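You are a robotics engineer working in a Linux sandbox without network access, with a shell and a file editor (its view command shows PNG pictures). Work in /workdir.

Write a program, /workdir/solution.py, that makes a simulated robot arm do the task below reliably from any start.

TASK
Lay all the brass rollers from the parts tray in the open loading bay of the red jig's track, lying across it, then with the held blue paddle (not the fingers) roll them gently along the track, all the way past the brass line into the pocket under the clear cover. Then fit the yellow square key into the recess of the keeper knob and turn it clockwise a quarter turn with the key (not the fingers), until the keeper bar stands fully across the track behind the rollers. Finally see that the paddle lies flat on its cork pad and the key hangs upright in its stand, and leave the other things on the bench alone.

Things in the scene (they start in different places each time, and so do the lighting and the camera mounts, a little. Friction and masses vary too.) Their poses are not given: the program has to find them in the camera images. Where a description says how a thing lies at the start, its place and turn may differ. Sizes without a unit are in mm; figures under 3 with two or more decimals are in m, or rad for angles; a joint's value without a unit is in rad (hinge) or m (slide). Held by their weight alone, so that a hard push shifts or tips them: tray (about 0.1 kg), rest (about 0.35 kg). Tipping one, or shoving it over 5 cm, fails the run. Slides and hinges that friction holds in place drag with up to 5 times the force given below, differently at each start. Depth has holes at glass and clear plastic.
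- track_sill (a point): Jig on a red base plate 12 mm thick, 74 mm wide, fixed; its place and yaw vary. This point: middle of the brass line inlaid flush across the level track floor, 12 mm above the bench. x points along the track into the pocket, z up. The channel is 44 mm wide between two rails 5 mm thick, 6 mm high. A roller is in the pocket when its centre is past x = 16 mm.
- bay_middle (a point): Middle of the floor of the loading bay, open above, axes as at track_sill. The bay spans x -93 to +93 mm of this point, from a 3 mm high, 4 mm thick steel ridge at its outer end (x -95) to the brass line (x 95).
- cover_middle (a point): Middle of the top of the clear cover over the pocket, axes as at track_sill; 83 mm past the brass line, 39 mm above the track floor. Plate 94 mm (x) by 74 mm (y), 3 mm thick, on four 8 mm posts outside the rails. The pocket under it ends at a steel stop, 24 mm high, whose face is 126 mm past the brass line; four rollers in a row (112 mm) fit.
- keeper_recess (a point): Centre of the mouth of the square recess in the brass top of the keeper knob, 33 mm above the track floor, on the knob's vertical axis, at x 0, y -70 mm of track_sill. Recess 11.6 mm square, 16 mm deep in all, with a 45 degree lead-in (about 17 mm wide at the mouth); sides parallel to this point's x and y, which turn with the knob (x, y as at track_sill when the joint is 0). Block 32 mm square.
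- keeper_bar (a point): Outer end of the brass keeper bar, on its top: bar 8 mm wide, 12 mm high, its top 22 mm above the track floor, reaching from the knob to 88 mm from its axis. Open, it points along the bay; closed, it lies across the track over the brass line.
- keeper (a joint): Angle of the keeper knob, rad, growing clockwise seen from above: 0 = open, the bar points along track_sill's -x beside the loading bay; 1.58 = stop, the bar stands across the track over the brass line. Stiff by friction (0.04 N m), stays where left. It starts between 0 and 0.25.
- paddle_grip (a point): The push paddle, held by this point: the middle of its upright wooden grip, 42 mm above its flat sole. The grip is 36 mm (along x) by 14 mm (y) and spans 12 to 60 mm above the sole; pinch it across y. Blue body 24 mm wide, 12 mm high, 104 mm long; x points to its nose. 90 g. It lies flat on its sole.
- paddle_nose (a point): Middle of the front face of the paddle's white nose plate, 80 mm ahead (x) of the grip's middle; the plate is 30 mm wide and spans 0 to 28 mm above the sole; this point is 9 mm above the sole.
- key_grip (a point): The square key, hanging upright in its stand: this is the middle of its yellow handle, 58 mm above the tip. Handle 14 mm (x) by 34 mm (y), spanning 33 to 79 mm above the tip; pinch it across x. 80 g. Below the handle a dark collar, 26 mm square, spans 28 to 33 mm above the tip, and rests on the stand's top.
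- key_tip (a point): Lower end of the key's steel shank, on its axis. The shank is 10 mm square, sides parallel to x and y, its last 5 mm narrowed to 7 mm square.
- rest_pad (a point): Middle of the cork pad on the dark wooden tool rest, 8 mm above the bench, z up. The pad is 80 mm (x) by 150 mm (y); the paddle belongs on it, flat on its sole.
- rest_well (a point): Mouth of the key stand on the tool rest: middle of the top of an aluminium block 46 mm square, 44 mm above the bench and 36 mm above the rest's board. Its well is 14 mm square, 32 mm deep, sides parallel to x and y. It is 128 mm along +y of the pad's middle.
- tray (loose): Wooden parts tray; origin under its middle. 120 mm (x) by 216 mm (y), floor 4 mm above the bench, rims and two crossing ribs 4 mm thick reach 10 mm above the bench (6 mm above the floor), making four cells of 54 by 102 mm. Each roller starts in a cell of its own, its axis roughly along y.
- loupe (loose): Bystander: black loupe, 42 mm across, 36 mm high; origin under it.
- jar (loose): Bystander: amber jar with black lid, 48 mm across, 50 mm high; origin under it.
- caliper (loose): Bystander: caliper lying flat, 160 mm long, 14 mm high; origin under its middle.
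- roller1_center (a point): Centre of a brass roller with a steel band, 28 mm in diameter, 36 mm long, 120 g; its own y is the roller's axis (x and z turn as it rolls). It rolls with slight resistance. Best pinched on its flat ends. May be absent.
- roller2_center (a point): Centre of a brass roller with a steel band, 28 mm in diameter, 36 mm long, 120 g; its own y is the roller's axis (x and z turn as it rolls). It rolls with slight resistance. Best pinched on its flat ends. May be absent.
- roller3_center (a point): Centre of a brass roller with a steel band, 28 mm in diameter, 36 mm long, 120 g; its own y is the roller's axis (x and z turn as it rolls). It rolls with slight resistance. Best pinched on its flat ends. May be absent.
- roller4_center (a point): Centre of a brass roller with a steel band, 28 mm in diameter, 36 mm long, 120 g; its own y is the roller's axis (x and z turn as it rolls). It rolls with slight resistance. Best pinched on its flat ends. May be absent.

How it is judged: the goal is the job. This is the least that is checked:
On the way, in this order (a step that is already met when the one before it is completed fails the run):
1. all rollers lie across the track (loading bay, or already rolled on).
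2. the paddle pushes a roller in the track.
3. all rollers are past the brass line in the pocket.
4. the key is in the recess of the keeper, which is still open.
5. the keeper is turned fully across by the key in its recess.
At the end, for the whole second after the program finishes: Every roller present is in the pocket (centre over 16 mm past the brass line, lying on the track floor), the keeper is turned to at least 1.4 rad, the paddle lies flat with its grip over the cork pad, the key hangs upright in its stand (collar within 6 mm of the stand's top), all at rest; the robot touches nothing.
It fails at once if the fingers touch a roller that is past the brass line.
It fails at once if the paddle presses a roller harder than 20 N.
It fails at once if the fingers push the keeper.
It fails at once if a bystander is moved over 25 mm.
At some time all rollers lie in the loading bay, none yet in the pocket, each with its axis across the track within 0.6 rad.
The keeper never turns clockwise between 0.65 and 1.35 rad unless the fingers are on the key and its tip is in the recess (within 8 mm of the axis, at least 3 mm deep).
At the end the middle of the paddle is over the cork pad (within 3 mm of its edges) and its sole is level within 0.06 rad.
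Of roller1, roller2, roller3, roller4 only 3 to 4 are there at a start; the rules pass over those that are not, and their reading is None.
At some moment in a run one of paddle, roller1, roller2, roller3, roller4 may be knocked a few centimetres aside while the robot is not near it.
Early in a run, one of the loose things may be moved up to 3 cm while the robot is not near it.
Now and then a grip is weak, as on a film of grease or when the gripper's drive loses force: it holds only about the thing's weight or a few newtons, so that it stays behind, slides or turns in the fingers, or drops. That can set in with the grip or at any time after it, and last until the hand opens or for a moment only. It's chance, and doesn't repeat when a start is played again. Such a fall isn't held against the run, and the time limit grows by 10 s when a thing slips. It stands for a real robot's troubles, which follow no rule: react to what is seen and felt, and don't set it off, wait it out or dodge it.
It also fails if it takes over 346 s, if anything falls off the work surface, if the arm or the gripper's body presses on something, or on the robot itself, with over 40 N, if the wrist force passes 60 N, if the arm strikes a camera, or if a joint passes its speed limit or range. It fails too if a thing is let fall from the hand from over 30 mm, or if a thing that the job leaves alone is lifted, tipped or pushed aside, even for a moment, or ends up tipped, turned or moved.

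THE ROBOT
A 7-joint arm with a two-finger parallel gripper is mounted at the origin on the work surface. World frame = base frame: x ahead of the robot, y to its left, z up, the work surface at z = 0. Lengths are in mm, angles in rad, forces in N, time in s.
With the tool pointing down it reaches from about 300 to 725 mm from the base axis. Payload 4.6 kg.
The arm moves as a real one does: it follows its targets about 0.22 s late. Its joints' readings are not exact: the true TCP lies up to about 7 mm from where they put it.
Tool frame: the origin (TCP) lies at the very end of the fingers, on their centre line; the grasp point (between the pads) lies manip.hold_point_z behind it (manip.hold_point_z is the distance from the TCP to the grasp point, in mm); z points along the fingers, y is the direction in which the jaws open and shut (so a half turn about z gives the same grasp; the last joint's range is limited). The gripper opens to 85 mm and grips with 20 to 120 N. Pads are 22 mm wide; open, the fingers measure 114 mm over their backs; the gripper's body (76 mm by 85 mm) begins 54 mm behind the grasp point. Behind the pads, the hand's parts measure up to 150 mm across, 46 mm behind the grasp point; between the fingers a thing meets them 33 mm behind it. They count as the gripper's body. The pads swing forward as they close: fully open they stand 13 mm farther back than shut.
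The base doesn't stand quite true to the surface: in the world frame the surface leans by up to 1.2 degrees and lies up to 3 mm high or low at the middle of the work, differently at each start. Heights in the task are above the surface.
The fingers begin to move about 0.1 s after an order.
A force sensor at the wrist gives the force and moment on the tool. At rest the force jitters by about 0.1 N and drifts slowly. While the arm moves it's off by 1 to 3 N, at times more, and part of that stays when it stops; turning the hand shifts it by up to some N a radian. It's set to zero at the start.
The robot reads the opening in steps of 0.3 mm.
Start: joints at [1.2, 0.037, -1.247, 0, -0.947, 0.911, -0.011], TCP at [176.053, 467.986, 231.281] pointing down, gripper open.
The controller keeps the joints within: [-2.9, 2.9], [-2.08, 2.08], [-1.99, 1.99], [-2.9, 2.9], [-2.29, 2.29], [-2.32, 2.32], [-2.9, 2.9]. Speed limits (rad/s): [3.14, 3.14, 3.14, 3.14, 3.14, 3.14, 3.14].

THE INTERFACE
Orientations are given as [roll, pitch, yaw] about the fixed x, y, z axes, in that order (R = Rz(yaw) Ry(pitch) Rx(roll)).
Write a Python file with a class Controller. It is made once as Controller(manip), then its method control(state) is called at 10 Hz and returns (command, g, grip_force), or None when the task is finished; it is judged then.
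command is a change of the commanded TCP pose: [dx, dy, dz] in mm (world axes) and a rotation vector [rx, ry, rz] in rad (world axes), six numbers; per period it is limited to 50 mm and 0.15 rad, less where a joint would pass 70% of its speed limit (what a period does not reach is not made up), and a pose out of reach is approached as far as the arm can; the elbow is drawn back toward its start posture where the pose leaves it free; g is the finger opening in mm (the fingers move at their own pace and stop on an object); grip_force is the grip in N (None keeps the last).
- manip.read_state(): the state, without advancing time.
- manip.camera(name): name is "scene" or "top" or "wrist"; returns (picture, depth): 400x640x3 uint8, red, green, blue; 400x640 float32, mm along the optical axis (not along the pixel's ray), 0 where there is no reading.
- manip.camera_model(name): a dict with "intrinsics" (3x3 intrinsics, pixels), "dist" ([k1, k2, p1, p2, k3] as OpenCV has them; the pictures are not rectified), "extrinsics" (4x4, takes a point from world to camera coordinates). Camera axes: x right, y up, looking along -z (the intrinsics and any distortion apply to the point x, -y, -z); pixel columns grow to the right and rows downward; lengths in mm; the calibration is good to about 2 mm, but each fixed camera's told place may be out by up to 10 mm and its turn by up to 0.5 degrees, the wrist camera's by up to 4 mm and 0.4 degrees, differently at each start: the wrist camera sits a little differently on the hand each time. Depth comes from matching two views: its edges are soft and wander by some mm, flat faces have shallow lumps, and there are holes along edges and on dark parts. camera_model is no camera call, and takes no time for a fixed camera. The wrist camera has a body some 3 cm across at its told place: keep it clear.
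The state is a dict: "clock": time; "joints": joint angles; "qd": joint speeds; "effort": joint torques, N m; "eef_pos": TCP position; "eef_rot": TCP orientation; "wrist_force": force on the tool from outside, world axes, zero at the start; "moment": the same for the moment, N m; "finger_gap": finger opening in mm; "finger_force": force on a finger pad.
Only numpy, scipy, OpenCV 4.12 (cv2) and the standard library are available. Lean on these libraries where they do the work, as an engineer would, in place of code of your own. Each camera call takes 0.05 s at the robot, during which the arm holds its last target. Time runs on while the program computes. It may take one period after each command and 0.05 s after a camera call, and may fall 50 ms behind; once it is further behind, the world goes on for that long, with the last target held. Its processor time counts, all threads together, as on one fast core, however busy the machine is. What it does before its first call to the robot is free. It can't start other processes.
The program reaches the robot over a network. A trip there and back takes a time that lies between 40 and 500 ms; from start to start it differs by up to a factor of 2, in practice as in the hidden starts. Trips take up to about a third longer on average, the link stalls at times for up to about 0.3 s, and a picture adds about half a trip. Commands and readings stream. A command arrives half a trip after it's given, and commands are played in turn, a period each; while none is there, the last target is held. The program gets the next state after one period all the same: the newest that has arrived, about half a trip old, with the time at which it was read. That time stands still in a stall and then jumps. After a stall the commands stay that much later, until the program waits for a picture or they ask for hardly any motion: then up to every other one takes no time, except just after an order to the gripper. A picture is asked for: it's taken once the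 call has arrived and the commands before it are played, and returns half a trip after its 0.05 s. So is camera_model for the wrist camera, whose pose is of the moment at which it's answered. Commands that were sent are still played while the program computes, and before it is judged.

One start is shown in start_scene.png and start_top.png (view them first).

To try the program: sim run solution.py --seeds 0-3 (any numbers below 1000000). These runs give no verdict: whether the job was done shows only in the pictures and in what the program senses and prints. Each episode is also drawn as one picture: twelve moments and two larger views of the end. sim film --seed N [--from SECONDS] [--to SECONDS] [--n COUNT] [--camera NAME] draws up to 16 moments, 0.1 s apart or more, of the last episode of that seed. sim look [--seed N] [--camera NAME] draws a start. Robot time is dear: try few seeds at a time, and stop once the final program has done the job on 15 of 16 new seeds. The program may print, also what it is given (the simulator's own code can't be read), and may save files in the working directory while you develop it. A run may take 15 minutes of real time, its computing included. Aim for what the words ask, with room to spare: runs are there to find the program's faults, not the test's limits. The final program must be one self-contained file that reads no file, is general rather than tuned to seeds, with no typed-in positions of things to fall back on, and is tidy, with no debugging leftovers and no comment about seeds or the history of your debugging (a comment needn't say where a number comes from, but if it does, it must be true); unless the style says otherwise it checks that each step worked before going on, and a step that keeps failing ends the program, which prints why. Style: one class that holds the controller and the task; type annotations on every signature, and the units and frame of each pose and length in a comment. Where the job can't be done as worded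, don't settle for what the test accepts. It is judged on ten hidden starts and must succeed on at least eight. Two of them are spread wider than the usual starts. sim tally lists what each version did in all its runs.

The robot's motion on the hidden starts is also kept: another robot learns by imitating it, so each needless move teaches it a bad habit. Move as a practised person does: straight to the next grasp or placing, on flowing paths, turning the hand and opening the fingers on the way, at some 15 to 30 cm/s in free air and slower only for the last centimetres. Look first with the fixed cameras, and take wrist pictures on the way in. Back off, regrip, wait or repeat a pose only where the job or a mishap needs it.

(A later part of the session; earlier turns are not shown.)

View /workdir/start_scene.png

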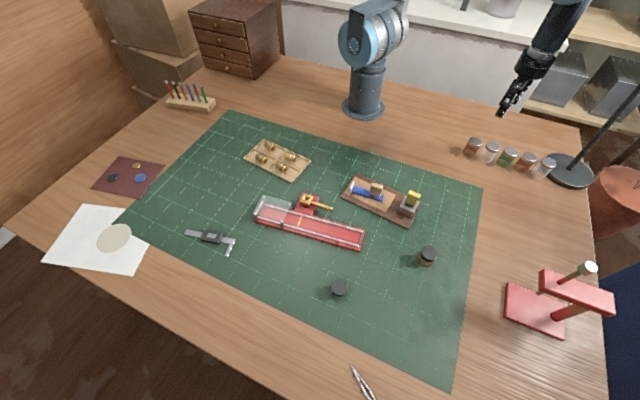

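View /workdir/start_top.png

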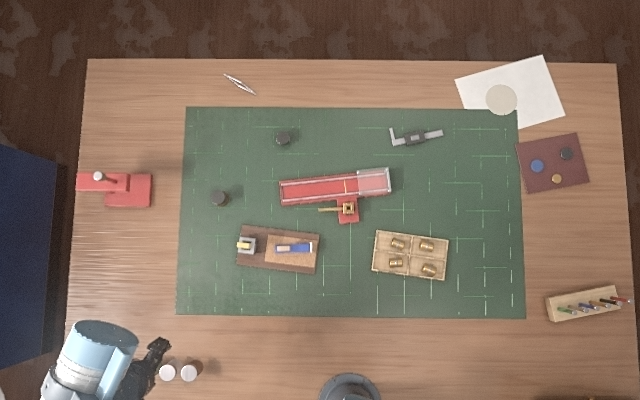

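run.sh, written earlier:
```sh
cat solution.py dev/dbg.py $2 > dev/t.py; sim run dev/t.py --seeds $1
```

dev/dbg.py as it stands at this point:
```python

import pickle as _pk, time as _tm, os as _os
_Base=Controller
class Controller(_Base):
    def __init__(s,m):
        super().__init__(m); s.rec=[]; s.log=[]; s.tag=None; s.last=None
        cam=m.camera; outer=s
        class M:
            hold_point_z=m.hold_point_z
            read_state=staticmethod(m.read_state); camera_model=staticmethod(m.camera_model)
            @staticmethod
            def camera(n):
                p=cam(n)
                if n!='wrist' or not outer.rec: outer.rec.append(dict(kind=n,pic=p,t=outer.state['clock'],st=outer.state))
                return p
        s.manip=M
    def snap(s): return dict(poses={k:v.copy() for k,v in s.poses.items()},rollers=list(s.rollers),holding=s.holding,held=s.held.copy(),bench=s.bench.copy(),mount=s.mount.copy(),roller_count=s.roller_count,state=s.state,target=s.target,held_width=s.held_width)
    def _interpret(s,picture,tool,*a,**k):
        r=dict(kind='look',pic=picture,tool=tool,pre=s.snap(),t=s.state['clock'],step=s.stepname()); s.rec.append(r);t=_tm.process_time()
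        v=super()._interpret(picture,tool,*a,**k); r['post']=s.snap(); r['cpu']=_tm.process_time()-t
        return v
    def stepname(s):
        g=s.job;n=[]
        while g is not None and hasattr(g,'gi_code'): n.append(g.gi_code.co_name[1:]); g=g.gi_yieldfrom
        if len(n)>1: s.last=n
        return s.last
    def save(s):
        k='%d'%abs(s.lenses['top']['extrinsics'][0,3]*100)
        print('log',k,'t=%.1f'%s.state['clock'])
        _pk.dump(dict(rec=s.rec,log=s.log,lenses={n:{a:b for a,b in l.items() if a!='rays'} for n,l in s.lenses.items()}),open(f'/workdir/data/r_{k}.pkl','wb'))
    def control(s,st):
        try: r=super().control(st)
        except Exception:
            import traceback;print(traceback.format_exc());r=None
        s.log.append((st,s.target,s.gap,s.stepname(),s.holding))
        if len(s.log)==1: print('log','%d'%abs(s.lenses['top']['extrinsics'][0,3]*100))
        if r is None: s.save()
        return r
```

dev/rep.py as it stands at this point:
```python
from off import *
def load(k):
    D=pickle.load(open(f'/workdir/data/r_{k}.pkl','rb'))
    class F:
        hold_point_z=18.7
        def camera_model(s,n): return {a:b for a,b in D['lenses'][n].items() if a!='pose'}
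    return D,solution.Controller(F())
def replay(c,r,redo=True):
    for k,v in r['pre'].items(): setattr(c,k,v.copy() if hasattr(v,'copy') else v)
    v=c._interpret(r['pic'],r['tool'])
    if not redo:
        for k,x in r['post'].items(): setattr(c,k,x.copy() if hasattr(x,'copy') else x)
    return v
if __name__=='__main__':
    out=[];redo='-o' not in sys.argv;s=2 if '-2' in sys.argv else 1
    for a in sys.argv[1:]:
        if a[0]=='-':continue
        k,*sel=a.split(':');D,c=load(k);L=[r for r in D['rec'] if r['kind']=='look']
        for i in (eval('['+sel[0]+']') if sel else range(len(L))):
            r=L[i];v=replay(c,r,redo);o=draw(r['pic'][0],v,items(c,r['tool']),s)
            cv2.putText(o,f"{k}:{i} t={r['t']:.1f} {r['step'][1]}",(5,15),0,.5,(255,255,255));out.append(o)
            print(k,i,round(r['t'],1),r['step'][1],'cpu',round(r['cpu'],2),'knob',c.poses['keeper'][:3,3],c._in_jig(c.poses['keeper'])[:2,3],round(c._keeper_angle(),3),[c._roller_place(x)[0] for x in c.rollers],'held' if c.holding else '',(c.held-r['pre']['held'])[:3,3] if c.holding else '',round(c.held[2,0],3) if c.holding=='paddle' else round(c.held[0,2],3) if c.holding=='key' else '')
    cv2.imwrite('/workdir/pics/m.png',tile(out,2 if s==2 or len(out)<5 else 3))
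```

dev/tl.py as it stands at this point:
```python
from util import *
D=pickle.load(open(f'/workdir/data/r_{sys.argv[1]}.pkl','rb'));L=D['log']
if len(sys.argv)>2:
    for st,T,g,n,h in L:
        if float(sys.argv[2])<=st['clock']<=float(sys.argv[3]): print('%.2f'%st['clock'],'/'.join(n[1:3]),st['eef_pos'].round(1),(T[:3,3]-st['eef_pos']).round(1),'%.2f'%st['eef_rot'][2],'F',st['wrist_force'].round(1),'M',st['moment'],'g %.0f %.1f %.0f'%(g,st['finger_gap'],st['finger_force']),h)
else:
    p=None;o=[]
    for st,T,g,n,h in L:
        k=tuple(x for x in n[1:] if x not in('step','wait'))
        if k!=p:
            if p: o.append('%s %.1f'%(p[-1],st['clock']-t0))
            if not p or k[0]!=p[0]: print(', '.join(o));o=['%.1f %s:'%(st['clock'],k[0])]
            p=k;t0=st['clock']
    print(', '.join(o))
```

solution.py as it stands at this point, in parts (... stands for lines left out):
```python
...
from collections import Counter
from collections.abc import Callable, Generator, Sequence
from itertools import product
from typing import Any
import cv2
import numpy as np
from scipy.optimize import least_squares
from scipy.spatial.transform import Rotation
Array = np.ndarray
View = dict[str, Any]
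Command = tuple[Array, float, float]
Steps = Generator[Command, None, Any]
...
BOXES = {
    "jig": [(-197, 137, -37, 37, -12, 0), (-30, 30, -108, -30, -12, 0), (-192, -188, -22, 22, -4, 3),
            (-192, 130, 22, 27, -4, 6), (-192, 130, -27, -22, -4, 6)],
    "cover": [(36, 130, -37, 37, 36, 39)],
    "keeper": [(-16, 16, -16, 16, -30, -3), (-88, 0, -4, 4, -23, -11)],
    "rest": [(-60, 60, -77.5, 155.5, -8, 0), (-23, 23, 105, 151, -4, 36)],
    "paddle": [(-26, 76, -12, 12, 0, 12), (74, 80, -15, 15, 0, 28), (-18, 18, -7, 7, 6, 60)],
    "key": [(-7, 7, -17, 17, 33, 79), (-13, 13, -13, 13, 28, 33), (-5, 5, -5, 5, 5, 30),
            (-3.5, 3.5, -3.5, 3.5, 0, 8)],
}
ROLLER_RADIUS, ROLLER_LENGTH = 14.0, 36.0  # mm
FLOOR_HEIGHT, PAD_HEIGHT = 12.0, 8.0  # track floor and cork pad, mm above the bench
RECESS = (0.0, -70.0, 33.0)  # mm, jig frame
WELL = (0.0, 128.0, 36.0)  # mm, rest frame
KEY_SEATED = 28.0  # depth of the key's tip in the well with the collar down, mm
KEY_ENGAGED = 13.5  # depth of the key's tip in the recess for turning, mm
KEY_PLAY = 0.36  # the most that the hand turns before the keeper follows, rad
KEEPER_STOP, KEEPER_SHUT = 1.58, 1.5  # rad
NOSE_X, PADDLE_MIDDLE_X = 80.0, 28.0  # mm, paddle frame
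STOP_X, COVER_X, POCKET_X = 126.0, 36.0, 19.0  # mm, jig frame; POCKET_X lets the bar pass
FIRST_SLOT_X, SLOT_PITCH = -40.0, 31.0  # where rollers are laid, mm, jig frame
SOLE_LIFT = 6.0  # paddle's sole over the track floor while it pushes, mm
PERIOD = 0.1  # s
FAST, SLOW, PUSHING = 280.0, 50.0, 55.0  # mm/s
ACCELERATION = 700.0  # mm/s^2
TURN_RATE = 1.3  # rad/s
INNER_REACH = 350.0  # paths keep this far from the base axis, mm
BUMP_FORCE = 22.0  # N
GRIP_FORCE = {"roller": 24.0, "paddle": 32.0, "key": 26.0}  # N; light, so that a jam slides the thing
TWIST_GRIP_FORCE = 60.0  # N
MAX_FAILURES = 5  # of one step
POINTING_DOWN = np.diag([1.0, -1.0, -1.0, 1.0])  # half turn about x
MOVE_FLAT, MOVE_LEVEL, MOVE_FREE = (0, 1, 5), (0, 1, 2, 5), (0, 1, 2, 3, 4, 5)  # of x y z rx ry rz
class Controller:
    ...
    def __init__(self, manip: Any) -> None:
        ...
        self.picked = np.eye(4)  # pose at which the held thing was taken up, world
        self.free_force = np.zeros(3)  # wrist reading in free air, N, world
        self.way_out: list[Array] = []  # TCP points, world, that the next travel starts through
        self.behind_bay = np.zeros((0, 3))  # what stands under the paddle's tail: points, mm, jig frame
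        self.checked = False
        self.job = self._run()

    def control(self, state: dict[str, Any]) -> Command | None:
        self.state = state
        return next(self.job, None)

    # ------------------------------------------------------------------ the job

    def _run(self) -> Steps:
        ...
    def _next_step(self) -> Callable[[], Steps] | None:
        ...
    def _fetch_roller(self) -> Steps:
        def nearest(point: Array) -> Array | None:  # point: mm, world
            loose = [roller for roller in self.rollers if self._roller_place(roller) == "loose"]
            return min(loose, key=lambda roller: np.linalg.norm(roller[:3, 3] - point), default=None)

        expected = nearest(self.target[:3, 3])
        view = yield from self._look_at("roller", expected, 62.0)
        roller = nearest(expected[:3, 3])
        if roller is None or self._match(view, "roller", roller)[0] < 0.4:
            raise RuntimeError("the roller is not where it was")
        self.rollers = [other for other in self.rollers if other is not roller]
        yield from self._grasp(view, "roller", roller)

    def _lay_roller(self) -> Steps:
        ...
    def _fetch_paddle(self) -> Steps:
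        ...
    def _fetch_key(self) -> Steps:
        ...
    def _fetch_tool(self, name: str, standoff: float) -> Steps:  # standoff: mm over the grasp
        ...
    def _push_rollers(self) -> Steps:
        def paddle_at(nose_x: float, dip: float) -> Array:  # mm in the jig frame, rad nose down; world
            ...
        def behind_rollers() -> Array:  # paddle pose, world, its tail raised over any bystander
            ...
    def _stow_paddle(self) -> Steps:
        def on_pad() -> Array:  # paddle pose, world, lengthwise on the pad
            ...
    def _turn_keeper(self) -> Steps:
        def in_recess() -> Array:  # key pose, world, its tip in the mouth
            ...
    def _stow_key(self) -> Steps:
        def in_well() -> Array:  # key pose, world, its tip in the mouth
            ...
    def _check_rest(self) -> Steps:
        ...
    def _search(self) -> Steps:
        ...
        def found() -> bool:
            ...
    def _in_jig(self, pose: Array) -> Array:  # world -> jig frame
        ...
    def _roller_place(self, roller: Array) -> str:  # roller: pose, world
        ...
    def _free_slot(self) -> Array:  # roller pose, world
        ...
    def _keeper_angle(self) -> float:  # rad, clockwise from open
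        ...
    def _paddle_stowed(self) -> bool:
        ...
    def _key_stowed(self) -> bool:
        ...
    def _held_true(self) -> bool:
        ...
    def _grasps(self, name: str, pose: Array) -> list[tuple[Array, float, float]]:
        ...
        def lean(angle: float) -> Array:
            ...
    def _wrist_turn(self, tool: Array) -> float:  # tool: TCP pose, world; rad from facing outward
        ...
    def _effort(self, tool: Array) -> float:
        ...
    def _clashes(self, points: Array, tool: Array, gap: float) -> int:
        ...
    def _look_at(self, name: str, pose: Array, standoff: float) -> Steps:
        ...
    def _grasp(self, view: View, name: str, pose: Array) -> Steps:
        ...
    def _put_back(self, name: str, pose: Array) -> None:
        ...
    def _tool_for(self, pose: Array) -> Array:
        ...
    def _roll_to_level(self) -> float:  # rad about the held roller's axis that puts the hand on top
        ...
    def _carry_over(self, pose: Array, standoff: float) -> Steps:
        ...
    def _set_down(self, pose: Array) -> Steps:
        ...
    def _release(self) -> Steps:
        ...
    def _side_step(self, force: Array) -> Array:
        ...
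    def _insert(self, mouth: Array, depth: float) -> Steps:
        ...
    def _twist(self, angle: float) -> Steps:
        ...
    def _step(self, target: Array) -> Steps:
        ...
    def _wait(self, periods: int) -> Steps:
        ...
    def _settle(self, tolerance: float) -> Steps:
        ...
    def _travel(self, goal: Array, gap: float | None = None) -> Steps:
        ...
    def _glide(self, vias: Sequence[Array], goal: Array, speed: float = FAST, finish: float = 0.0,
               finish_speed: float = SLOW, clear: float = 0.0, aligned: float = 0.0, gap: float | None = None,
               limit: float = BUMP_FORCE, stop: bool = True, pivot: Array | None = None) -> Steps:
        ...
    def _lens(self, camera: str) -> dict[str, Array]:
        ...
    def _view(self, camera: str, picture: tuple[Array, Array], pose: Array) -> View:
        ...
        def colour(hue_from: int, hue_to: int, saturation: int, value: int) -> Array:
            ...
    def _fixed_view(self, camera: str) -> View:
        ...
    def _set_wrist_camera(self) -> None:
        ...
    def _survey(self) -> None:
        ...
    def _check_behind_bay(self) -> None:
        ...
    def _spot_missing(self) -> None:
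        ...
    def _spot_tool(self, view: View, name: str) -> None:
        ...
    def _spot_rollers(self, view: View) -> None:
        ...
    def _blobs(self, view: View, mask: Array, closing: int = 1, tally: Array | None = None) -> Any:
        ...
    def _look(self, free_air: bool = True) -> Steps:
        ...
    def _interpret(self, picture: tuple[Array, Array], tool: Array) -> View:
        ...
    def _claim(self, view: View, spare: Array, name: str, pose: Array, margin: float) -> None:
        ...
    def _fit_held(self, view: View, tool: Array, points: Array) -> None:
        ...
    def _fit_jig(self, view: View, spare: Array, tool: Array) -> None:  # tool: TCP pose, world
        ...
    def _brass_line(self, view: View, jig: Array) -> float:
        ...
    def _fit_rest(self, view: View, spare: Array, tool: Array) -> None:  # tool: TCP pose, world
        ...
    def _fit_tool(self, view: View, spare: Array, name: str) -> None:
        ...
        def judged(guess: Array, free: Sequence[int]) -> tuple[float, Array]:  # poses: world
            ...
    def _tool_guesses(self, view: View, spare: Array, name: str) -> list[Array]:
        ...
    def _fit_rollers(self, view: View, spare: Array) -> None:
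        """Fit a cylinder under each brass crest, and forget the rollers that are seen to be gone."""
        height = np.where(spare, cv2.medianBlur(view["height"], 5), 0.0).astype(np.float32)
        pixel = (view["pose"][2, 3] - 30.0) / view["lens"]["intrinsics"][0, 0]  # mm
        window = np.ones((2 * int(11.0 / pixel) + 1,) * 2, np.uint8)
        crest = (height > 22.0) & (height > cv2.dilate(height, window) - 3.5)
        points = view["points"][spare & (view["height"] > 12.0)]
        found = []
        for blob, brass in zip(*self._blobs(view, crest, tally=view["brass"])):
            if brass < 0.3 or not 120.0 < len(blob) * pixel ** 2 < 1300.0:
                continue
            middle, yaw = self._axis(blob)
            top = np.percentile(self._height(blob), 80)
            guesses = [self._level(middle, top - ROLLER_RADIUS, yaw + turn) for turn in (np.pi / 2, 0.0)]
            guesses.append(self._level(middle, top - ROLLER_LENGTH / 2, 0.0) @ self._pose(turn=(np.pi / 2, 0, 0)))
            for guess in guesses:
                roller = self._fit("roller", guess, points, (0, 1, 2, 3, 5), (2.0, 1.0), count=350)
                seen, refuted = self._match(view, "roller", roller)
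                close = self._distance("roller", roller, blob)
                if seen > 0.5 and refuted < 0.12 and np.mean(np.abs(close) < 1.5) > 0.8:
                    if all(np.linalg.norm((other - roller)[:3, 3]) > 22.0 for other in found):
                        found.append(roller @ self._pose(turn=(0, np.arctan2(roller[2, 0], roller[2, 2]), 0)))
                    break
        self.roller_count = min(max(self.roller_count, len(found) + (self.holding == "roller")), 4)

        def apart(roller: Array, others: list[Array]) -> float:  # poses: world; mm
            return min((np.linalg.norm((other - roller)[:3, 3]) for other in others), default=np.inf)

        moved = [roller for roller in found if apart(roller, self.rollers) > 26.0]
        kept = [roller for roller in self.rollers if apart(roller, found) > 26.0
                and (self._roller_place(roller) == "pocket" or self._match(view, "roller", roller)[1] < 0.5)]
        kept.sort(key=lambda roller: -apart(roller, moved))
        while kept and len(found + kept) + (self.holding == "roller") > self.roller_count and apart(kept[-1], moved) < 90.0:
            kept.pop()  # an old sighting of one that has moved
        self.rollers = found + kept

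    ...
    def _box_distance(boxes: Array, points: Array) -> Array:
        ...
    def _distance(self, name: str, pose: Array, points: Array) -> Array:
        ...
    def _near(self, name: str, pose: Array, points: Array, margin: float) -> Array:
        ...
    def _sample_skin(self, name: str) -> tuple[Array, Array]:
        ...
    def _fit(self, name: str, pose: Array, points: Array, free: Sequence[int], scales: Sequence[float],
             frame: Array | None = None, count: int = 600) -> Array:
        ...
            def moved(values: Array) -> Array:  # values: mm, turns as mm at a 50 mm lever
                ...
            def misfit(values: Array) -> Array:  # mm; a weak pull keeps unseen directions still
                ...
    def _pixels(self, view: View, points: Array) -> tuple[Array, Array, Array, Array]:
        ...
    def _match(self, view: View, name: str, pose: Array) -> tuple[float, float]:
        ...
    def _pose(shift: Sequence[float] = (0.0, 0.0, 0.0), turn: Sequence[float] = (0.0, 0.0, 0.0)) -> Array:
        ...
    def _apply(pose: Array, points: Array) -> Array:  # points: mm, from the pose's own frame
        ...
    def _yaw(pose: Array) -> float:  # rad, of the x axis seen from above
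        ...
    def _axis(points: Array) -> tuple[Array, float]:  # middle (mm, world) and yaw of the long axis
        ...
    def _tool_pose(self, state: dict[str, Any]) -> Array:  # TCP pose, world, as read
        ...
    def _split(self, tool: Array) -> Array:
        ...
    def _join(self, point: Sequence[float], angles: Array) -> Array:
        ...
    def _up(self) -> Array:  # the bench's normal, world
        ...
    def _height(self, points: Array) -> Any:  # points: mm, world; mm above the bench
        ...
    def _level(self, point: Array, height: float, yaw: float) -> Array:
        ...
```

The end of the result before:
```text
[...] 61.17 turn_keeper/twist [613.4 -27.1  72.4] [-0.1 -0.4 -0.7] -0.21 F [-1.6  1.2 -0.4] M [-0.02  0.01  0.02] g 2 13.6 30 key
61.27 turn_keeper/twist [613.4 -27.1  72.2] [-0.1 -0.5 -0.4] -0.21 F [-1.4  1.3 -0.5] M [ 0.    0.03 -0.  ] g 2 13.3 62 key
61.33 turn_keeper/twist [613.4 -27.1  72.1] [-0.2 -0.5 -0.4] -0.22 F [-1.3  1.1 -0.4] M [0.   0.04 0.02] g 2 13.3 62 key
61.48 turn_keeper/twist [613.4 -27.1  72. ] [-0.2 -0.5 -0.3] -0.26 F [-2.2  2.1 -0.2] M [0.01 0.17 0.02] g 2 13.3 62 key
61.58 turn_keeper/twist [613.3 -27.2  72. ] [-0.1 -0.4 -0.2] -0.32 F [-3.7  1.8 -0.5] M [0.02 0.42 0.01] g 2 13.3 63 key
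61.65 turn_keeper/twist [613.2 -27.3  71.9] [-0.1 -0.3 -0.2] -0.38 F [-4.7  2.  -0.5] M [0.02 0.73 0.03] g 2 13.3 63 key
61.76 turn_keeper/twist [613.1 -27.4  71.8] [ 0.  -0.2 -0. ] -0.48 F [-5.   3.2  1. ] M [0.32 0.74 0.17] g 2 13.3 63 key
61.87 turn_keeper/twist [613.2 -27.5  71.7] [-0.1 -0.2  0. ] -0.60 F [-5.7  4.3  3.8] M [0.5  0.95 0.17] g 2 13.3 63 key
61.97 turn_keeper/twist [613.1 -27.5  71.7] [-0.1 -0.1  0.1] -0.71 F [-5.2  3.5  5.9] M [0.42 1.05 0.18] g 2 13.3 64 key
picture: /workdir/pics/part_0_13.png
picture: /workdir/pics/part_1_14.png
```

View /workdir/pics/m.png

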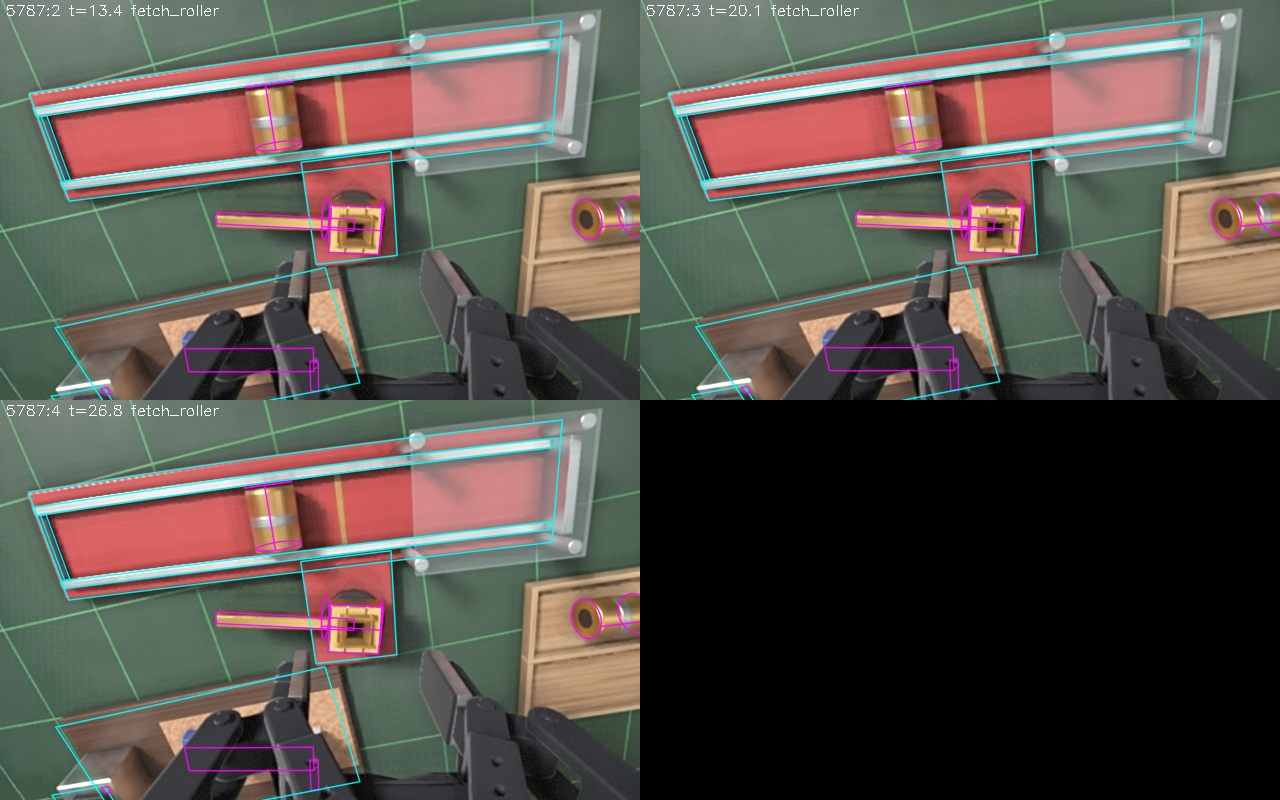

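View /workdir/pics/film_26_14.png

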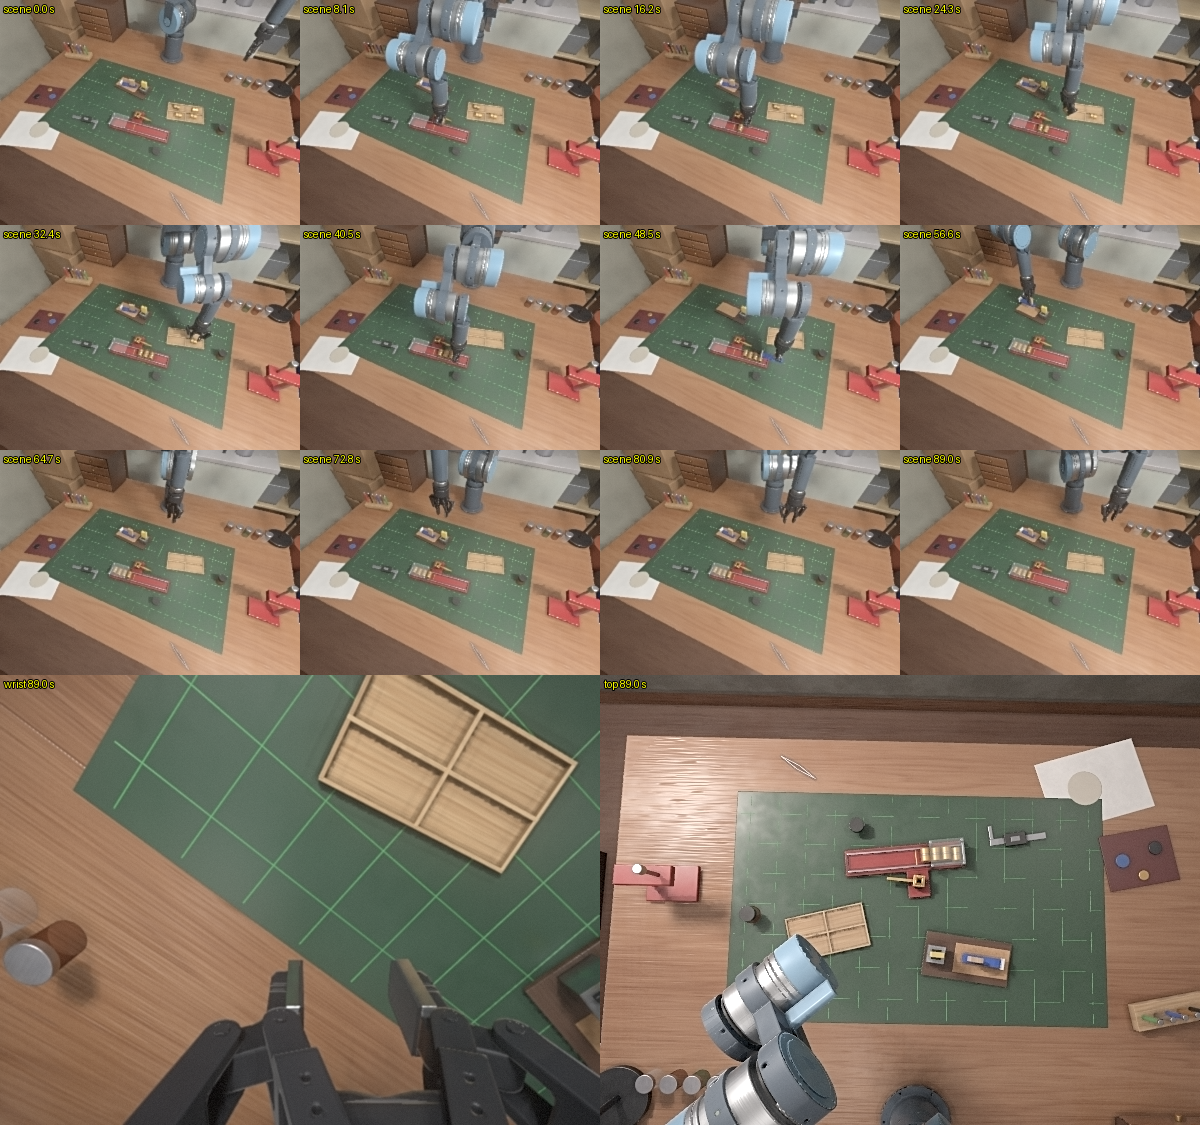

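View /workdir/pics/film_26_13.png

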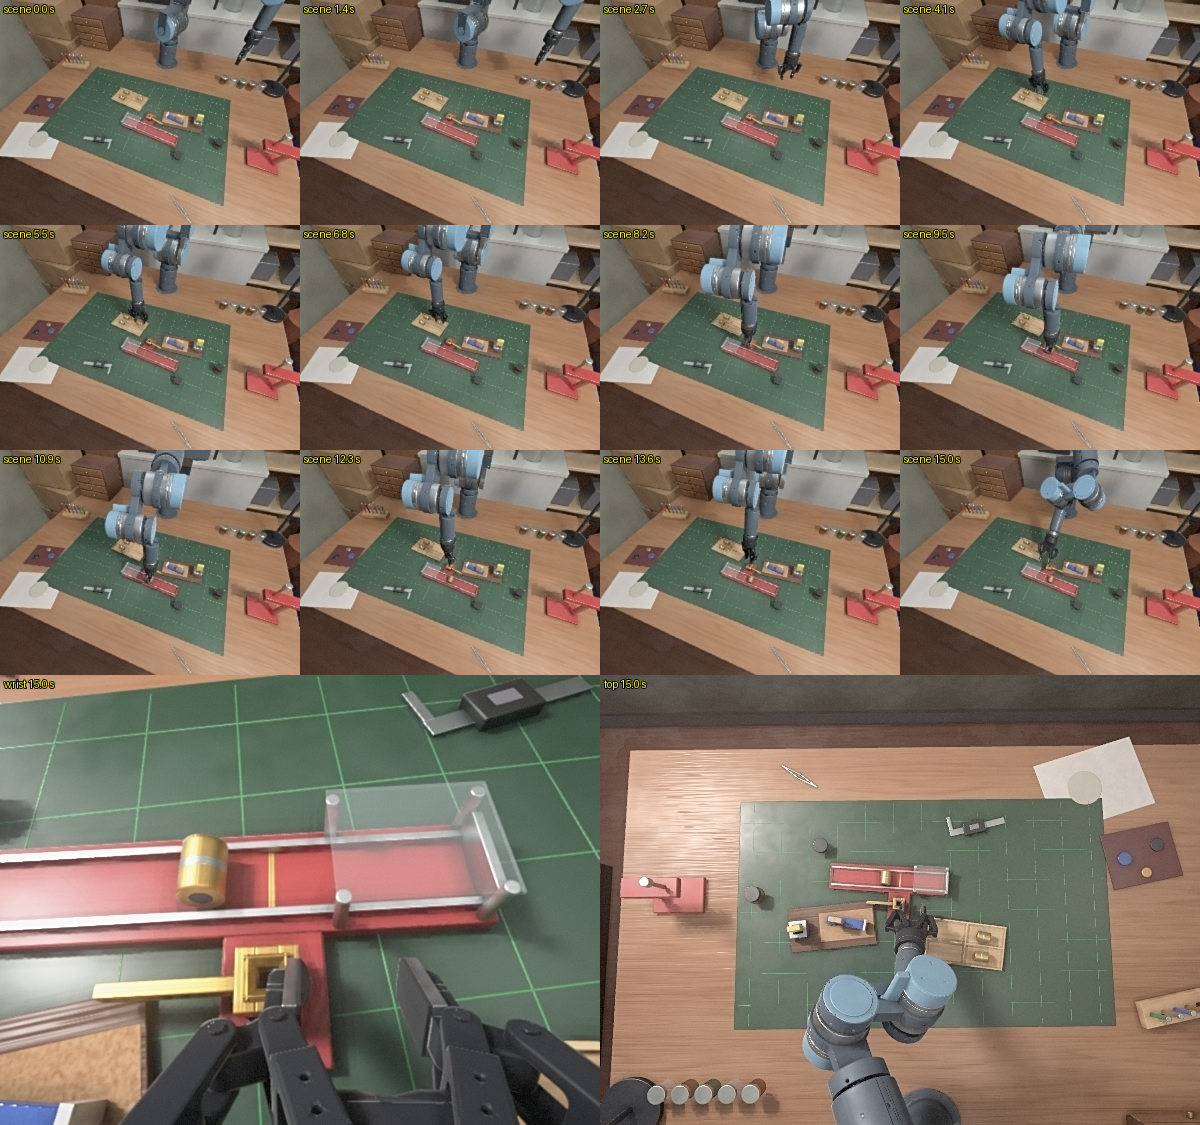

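```bash
cd /workdir; cat > dev/ed.py <<'E'
s=open('/workdir/solution.py').read()
def rep(a,b):
    global s
    assert s.count(a)>=1,a
    s=s.replace(a,b)
def between(a,b,new):
    global s
    i=s.index(a);j=s.index(b,i);s=s[:i]+new+s[j:]
def done(): open('/workdir/solution.py','w').write(s)
E
python3 - <<'E'
import sys;sys.path.insert(0,'dev')
from ed import *
rep('''        if roller is None or self._match(view, "roller", roller)[0] < 0.4:
            raise''','''        if not any(roller is fitted for fitted in view["rollers"]):
            self.rollers = [other for other in self.rollers if other is not expected]
            raise''')
rep('''            top = np.percentile(self._height(blob), 80)
''','''            if np.linalg.norm((middle - self.poses["keeper"][:3, 3])[:2]) < 31.0:
                continue  # the knob is brass too, and of a roller's size
            top = np.percentile(self._height(blob), 80)
''')
rep("if seen > 0.5 and refuted < 0.12 and np.mean(np.abs(close) < 1.5) > 0.8","if seen > 0.5 and refuted < 0.1 and np.mean(np.abs(close) < 1.2) > 0.85")
rep("        self.rollers = found + kept\n","        self.rollers, view[\"rollers\"] = found + kept, found\n")
done()
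E
python3 - <<'E'
s=open('/workdir/dev/dbg.py').read()
s=s.replace("s.rec=[]; s.log=[];","s.rec=[]; s.log=[]; s.nrec=0; s.nlog=0;")
a=s.index("    def save(s)");b=s.index("    def control")
s=s[:a]+'''    def save(s):
        k='/workdir/data/r_%d'%abs(s.lenses['top']['extrinsics'][0,3]*100)
        if not s.nlog:
            _os.makedirs(k,exist_ok=True)
            for f in _os.listdir(k): _os.remove(k+'/'+f)
        for r in s.rec[s.nrec:]:
            _pk.dump(r,open(k+'/rec%03d'%s.nrec,'wb')); r['pic']=None; s.nrec+=1
            _pk.dump({n:{a:b for a,b in l.items() if a!='rays'} for n,l in s.lenses.items()},open(k+'/lenses','wb'))
        with open(k+'/log','ab') as f: _pk.dump(s.log[-1],f)
        s.nlog+=1
'''+s[b:]
s=s.replace("        if r is None: s.save()","        s.save()")
open('/workdir/dev/dbg.py','w').write(s)
open('/workdir/dev/util.py','a').write('''
def run(k,pics=True):
    import glob
    d=f'/workdir/data/r_{k}';log=[];f=open(d+'/log','rb')
    try:
        while 1: log.append(pickle.load(f))
    except EOFError: pass
    return dict(log=log,lenses=pickle.load(open(d+'/lenses','rb')),rec=[pickle.load(open(p,'rb')) for p in sorted(glob.glob(d+'/rec*'))] if pics else [])
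''')
E
sed -i "s|pickle.load(open(f'/workdir/data/r_{k}.pkl','rb'))|run(k)|" dev/rep.py; sed -i "s|pickle.load(open(f'/workdir/data/r_{sys.argv\[1\]}.pkl','rb'))|run(sys.argv[1],False)|" dev/tl.py; rm data/r_*.pkl; df -h . | tail -1; sh run.sh 12-14
```

```text
/dev/vda        252G  2.4G   79G   3% /
seed 12: ran (74.58 s, 0.95 s of it while the program computed)
  peaks (forces smoothed over 0.04 s; joint_speed as a share of its limit): {'wrist_N': 14.8, 'joint_speed': 0.54}
  printed:
    log 5787
    Done: rollers in the pocket, keeper shut, paddle and key put away
seed 13: ran (77.59 s, 1.51 s of it while the program computed)
  peaks (forces smoothed over 0.04 s; joint_speed as a share of its limit): {'wrist_N': 13.32, 'joint_speed': 0.54}
  printed:
    log 7668
    Done: rollers in the pocket, keeper shut, paddle and key put away
seed 14: ran (102.58 s, 1.65 s of it while the program computed)
  peaks (forces smoothed over 0.04 s; joint_speed as a share of its limit): {'wrist_N': 13.54, 'joint_speed': 0.35}
  printed:
    log 4639
    78.8 s, search: a roller or a tool is nowhere to be seen
    84.1 s, search: a roller or a tool is nowhere to be seen
    89.8 s, search: a roller or a tool is nowhere to be seen
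    95.1 s, search: a roller or a tool is nowhere to be seen
    100.5 s, search: a roller or a tool is nowhere to be seen
    Stopped: 'search' failed 5 times
seed 12 drawn, picture: /workdir/pics/film_29_12.png
seed 13 drawn, picture: /workdir/pics/film_29_13.png
seed 14 drawn, picture: /workdir/pics/film_29_14.png
3 run
```

```bash
cd /workdir; python3 dev/tl.py 4639 | cut -c1-150; python3 dev/rep.py 4639:8,9,10,11,12,13,14,15,16 -o; python3 dev/tl.py 7668;python3 dev/tl.py 5787 63 67.5
```

View /workdir/pics/m.png

```text

0.0 fetch_roller:, glide 2.6, settle 0.5, glide 1.2, settle 0.4, grasp 0.5
5.1 lay_roller:, glide 2.1, settle 0.6, glide 1.2, settle 0.4, release 0.4
9.8 fetch_roller:, glide 1.8, settle 0.6, glide 1.1, settle 0.4, grasp 0.5
14.1 lay_roller:, glide 1.8, settle 0.6, glide 1.1, settle 0.5, release 0.5
18.7 fetch_roller:, glide 1.6, settle 0.8, glide 1.1, settle 0.4, grasp 0.5
23.1 lay_roller:, glide 1.8, settle 0.5, glide 1.2, settle 0.4, release 0.4
27.5 fetch_roller:, glide 1.8, settle 0.7, glide 1.1, settle 0.4, grasp 0.5
31.9 lay_roller:, glide 1.8, settle 0.6, glide 1.2, settle 0.4, release 0.5
36.4 fetch_paddle:, glide 2.0, settle 0.5, glide 1.2, settle 0.3, grasp 0.6
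41.0 push_rollers:, glide 2.5, settle 0.6, glide 4.8, settle 0.4
49.3 stow_paddle:, glide 2.6, settle 0.6, glide 1.1, settle 0.4, release 0.4
54.4 fetch_key:, glide 1.0, settle 0.6
56.0 fetch_paddle:, glide 1.4, settle 0.5, glide 1.3, settle 0.4, grasp 0.6
60.1 push_rollers:, glide 2.2, settle 0.6, glide 2.3, settle 0.4
65.5 stow_paddle:, glide 2.6, settle 0.6, glide 1.1, settle 0.5, release 0.4
70.7 fetch_key:, glide 1.0, settle 0.6
72.3 search:, glide 1.3, settle 0.5, glide 3.6, settle 0.6, glide 1.5, settle 0.4, glide 2.9, settle 0.6, glide 1.9, settle 0.4, glide 2.8, settle 0.5
4639 8 39.3 fetch_paddle cpu 0.05 knob [642.18   1.31  52.1 ] [ -0. -70.] 0.206 ['b', 'b', 'b', 'b']   
4639 9 44.5 push_rollers cpu 0.07 knob [642.48   2.18  49.38] [ -0. -70.] 0.206 ['b', 'b', 'b', 'b'] held [-0.55 -0.    0.5 ] -0.001
4639 10 49.7 push_rollers cpu 0.1 knob [641.09   3.31  49.34] [  0. -70.] 0.212 ['p', 'p', 'p', 'p'] held [ 0.39 -0.    0.05] -0.002
4639 11 52.8 stow_paddle cpu 0.05 knob [641.14   3.55  51.84] [ -0. -70.] 0.212 ['p', 'p', 'p', 'p'] held [-0.36  0.   -0.11] 0.0
4639 12 56.3 fetch_key cpu 0.27 knob [641.08   3.46  52.89] [  0. -70.] 0.212 ['b', 'p', 'p', 'p']   
4639 13 58.3 fetch_paddle cpu 0.06 knob [641.12   3.58  51.94] [  0. -70.] 0.212 ['b', 'p', 'p', 'p']   
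4639 14 63.3 push_rollers cpu 0.07 knob [641.82   2.91  49.49] [  0. -70.] 0.216 ['b', 'p', 'p', 'p'] held [-0.19 -0.    0.64] -0.0
4639 15 65.9 push_rollers cpu 0.08 knob [641.14   3.13  49.41] [ -0. -70.] 0.212 ['p', 'p', 'p', 'p'] held [0.12 0.   0.02] -0.001
4639 16 69.1 stow_paddle cpu 0.04 knob [641.19   3.37  51.86] [ -0. -70.] 0.212 ['p', 'p', 'p', 'p'] held [-0.14  0.   -0.1 ] -0.0

0.0 fetch_roller:, glide 3.5, settle 0.6, glide 1.2, settle 0.4, grasp 0.5
6.1 lay_roller:, glide 1.8, settle 0.6, glide 1.2, settle 0.4, release 0.4
10.6 fetch_roller:, glide 1.8, settle 0.6, glide 1.1, settle 0.5, grasp 0.5
15.1 lay_roller:, glide 1.9, settle 0.7, glide 1.2, settle 0.4, release 0.4
19.5 fetch_roller:, glide 1.9, settle 0.6, glide 1.0, settle 0.5, grasp 0.5
24.1 lay_roller:, glide 2.0, settle 0.6, glide 1.2, settle 0.4, release 0.4
28.7 fetch_paddle:, glide 1.1, settle 0.5, glide 1.3, settle 0.4, grasp 0.6
32.6 push_rollers:, glide 1.1, settle 0.5, glide 4.6, settle 0.4
39.3 stow_paddle:, glide 1.9, settle 0.5, glide 1.1, settle 0.5, release 0.4
43.6 fetch_key:, glide 2.9, settle 0.6
47.1 fetch_paddle:, glide 3.2, settle 0.8, glide 1.3, settle 0.4, grasp 0.6
53.4 stow_paddle:, glide 1.1, settle 0.6, glide 1.1, settle 0.4, release 0.4
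57.0 fetch_key:, glide 1.0, settle 0.5, glide 1.5, settle 0.3, grasp 0.5
60.8 turn_keeper:, glide 1.7, settle 0.6, glide 1.1, insert 1.5, twist 2.2, settle 0.5
68.4 stow_key:, glide 2.1, settle 0.6, glide 0.9, insert 1.8, release 0.4
74.2 check_rest:, glide 0.9
63.02 turn_keeper/twist [620.3  56.1  78. ] [-0.  -0.1 -1.7] -0.26 F [ 0.1  1.1 -0.7] M [-0.11  0.02  0.02] g 2 13.6 30 key
63.13 turn_keeper/twist [620.3  56.1  77.1] [-0.  -0.1 -0.8] -0.26 F [ 0.4  1.  -0.7] M [-0.07  0.02  0.01] g 2 13.6 30 key
63.24 turn_keeper/twist [620.3  56.1  76.8] [-0.  -0.1 -0.5] -0.26 F [ 0.3  0.9 -0.6] M [-0.09  0.03  0.02] g 2 13.3 62 key
63.34 turn_keeper/twist [620.4  56.1  76.6] [-0.  -0.  -0.4] -0.26 F [-0.   0.8 -0.6] M [-0.1   0.04  0.01] g 2 13.3 62 key
63.42 turn_keeper/twist [620.4  56.1  76.6] [-0.   0.  -0.3] -0.27 F [ 0.7  0.8 -0.3] M [-0.11  0.05  0.03] g 2 13.3 62 key
63.51 turn_keeper/twist [620.4  56.1  76.5] [-0.   0.1 -0.2] -0.30 F [ 0.3  0.5 -0.2] M [-0.18  0.08  0.02] g 2 13.3 62 key
63.62 turn_keeper/twist [620.4  56.   76.3] [ 0.1  0.2 -0. ] -0.37 F [-0.5  0.   0.1] M [-0.34  0.2   0.02] g 2 13.3 63 key
63.70 turn_keeper/twist [620.3  55.9  76.1] [0.2 0.3 0.2] -0.43 F [-1.5 -0.3  0.2] M [-0.55  0.24  0.05] g 2 13.3 63 key
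63.83 turn_keeper/twist [620.4  55.9  75.9] [0.2 0.3 0.4] -0.56 F [ 0.1 -1.1  2. ] M [-0.58  0.35  0.12] g 2 13.3 63 key
63.92 turn_keeper/twist [620.4  55.9  75.9] [0.2 0.3 0.4] -0.66 F [-1.  -0.9  1.1] M [-0.58  0.43  0.13] g 2 13.3 63 key
64.03 turn_keeper/twist [620.4  55.9  75.9] [0.2 0.3 0.4] -0.77 F [-1.  -0.9  0.9] M [-0.59  0.51  0.13] g 2 13.3 63 key
64.12 turn_keeper/twist [620.5  55.9  75.9] [0.2 0.3 0.4] -0.88 F [-1.6 -1.   1.9] M [-0.64  0.62  0.12] g 2 13.3 63 key
64.24 turn_keeper/twist [620.6  55.9  75.9] [0.1 0.3 0.4] -1.01 F [-1.9 -2.3  2. ] M [-0.66  0.61  0.14] g 2 13.3 63 key
64.33 turn_keeper/twist [620.6  55.9  75.9] [0.1 0.3 0.4] -1.10 F [-0.5 -2.1  1.8] M [-0.68  0.61  0.14] g 2 13.3 63 key
64.43 turn_keeper/twist [620.6  55.9  75.9] [0.1 0.3 0.4] -1.22 F [-0.9 -2.2  1.7] M [-0.7   0.62  0.14] g 2 13.3 63 key
64.53 turn_keeper/twist [620.7  55.9  75.9] [0.1 0.3 0.4] -1.33 F [-0.4 -1.8  1.6] M [-0.69  0.62  0.14] g 2 13.3 63 key
64.63 turn_keeper/twist [620.7  55.9  75.9] [0.1 0.3 0.4] -1.44 F [-1.2 -1.7  1.5] M [-0.71  0.6   0.16] g 2 13.3 63 key
64.74 turn_keeper/twist [620.8  55.9  75.9] [0.  0.3 0.4] -1.56 F [-0.9 -2.5  1.9] M [-0.75  0.62  0.14] g 2 13.3 63 key
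64.82 turn_keeper/twist [620.8  55.9  75.9] [0.  0.3 0.4] -1.63 F [-1.3 -2.5  2.5] M [-0.83  0.62  0.14] g 2 13.3 63 key
64.93 turn_keeper/twist [620.9  55.9  75.9] [-0.   0.2  0.4] -1.74 F [-1.2 -3.2  2.4] M [-0.93  0.62  0.14] g 2 13.3 63 key
65.04 turn_keeper/twist [620.9  55.9  75.9] [-0.   0.2  0.4] -1.81 F [-0.9 -3.5  1.7] M [-1.02  0.62  0.13] g 2 13.3 63 key
65.13 turn_keeper/twist [620.9  55.9  75.9] [-0.1  0.2  0.4] -1.86 F [-1.  -3.9  1.6] M [-1.1   0.63  0.12] g 2 13.3 63 key
65.23 turn_keeper/look [620.9  55.9  75.9] [-0.1  0.2  0.4] -1.90 F [-0.8 -4.4  1.4] M [-1.14  0.64  0.13] g 2 13.3 63 key
65.31 turn_keeper/look [620.9  55.9  75.9] [-0.1  0.2  0.4] -1.93 F [-0.8 -4.2  1.4] M [-1.18  0.62  0.13] g 2 13.3 63 key
65.43 turn_keeper/look [620.9  55.9  75.9] [-0.1  0.2  0.4] -1.97 F [-0.7 -4.9  1.3] M [-1.2   0.61  0.21] g 2 13.3 63 key
65.54 turn_keeper/look [620.9  55.9  75.9] [-0.1  0.2  0.4] -2.00 F [-1.  -4.4  1.2] M [-1.17  0.63  0.24] g 2 13.3 63 key
65.62 stow_key/carry_over [620.9  55.9  75.9] [-0.2  0.3  3.6] -2.02 F [-0.3 -4.5  1.2] M [-1.15  0.6   0.24] g 2 13.3 63 key
66.23 stow_key/carry_over [620.9  55.9  75.9] [-0.4  0.4 13.2] -2.03 F [-0.9 -4.7  1.8] M [-1.18  0.61  0.26] g 2 13.3 63 key
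66.33 stow_key/carry_over [620.9  55.9  75.9] [-1.7  2.2 28.9] -2.03 F [-0.8 -4.3  1.8] M [-1.18  0.62  0.25] g 2 13.3 63 key
66.42 stow_key/carry_over [620.9  55.9  75.9] [-8.8 16.4 43.9] -2.03 F [-0.8 -4.6  1.8] M [-1.18  0.61  0.26] g 2 13.3 63 key
66.56 stow_key/carry_over [620.8  55.9  76. ] [-19.9  39.8  49.3] -2.03 F [ 2.4 -4.1 -9.6] M [-1.11 -0.07  0.26] g 2 13.3 61 key
66.61 stow_key/carry_over [620.7  55.9  76.5] [-31.2  64.   49.1] -2.03 F [  5.3  -3.8 -15.2] M [-1.   -0.73  0.19] g 2 13.3 61 key
66.76 stow_key/carry_over [620.4  56.3  86.4] [-42.3  87.8  38.5] -2.03 F [ 1.7  0.4 -0.9] M [-0.04  0.09  0.05] g 2 13.3 63 key
66.86 stow_key/carry_over [619.2  59.3  98.3] [-52.6 108.9  26. ] -2.02 F [ 0.  -0.4 -1.1] M [-0.07  0.05  0.04] g 2 13.3 63 key
66.93 stow_key/carry_over [616.2  65.8 107.9] [-61.  126.6  15.8] -2.01 F [ 0.7 -0.1  0.1] M [-0.09  0.05  0.03] g 2 13.3 63 key
67.05 stow_key/carry_over [608.1  84.4 119.6] [-64.3 132.2   3.4] -1.98 F [ 2.  -0.2  0.3] M [-0.07  0.05  0.05] g 2 13.3 63 key
67.14 stow_key/carry_over [598.5 103.6 123.8] [-66.1 137.   -1.9] -1.94 F [ 1.7  0.2 -0.3] M [-0.05  0.09  0.05] g 2 13.3 63 key
67.26 stow_key/carry_over [586.  130.5 125.6] [-63.  130.3  -5.4] -1.88 F [ 2.1  0.6 -1.2] M [-0.04  0.07  0.04] g 2 13.3 63 key
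67.33 stow_key/carry_over [577.5 148.3 125.8] [-61.3 126.8  -7.9] -1.84 F [ 2.2 -1.  -1. ] M [-0.05  0.09  0.05] g 2 13.3 63 key
67.46 stow_key/carry_over [563.4 178.2 125.4] [-49.3 101.8 -13.6] -1.76 F [ 2.6 -0.3 -0.4] M [-0.05  0.07  0.04] g 2 13.3 63 key
```

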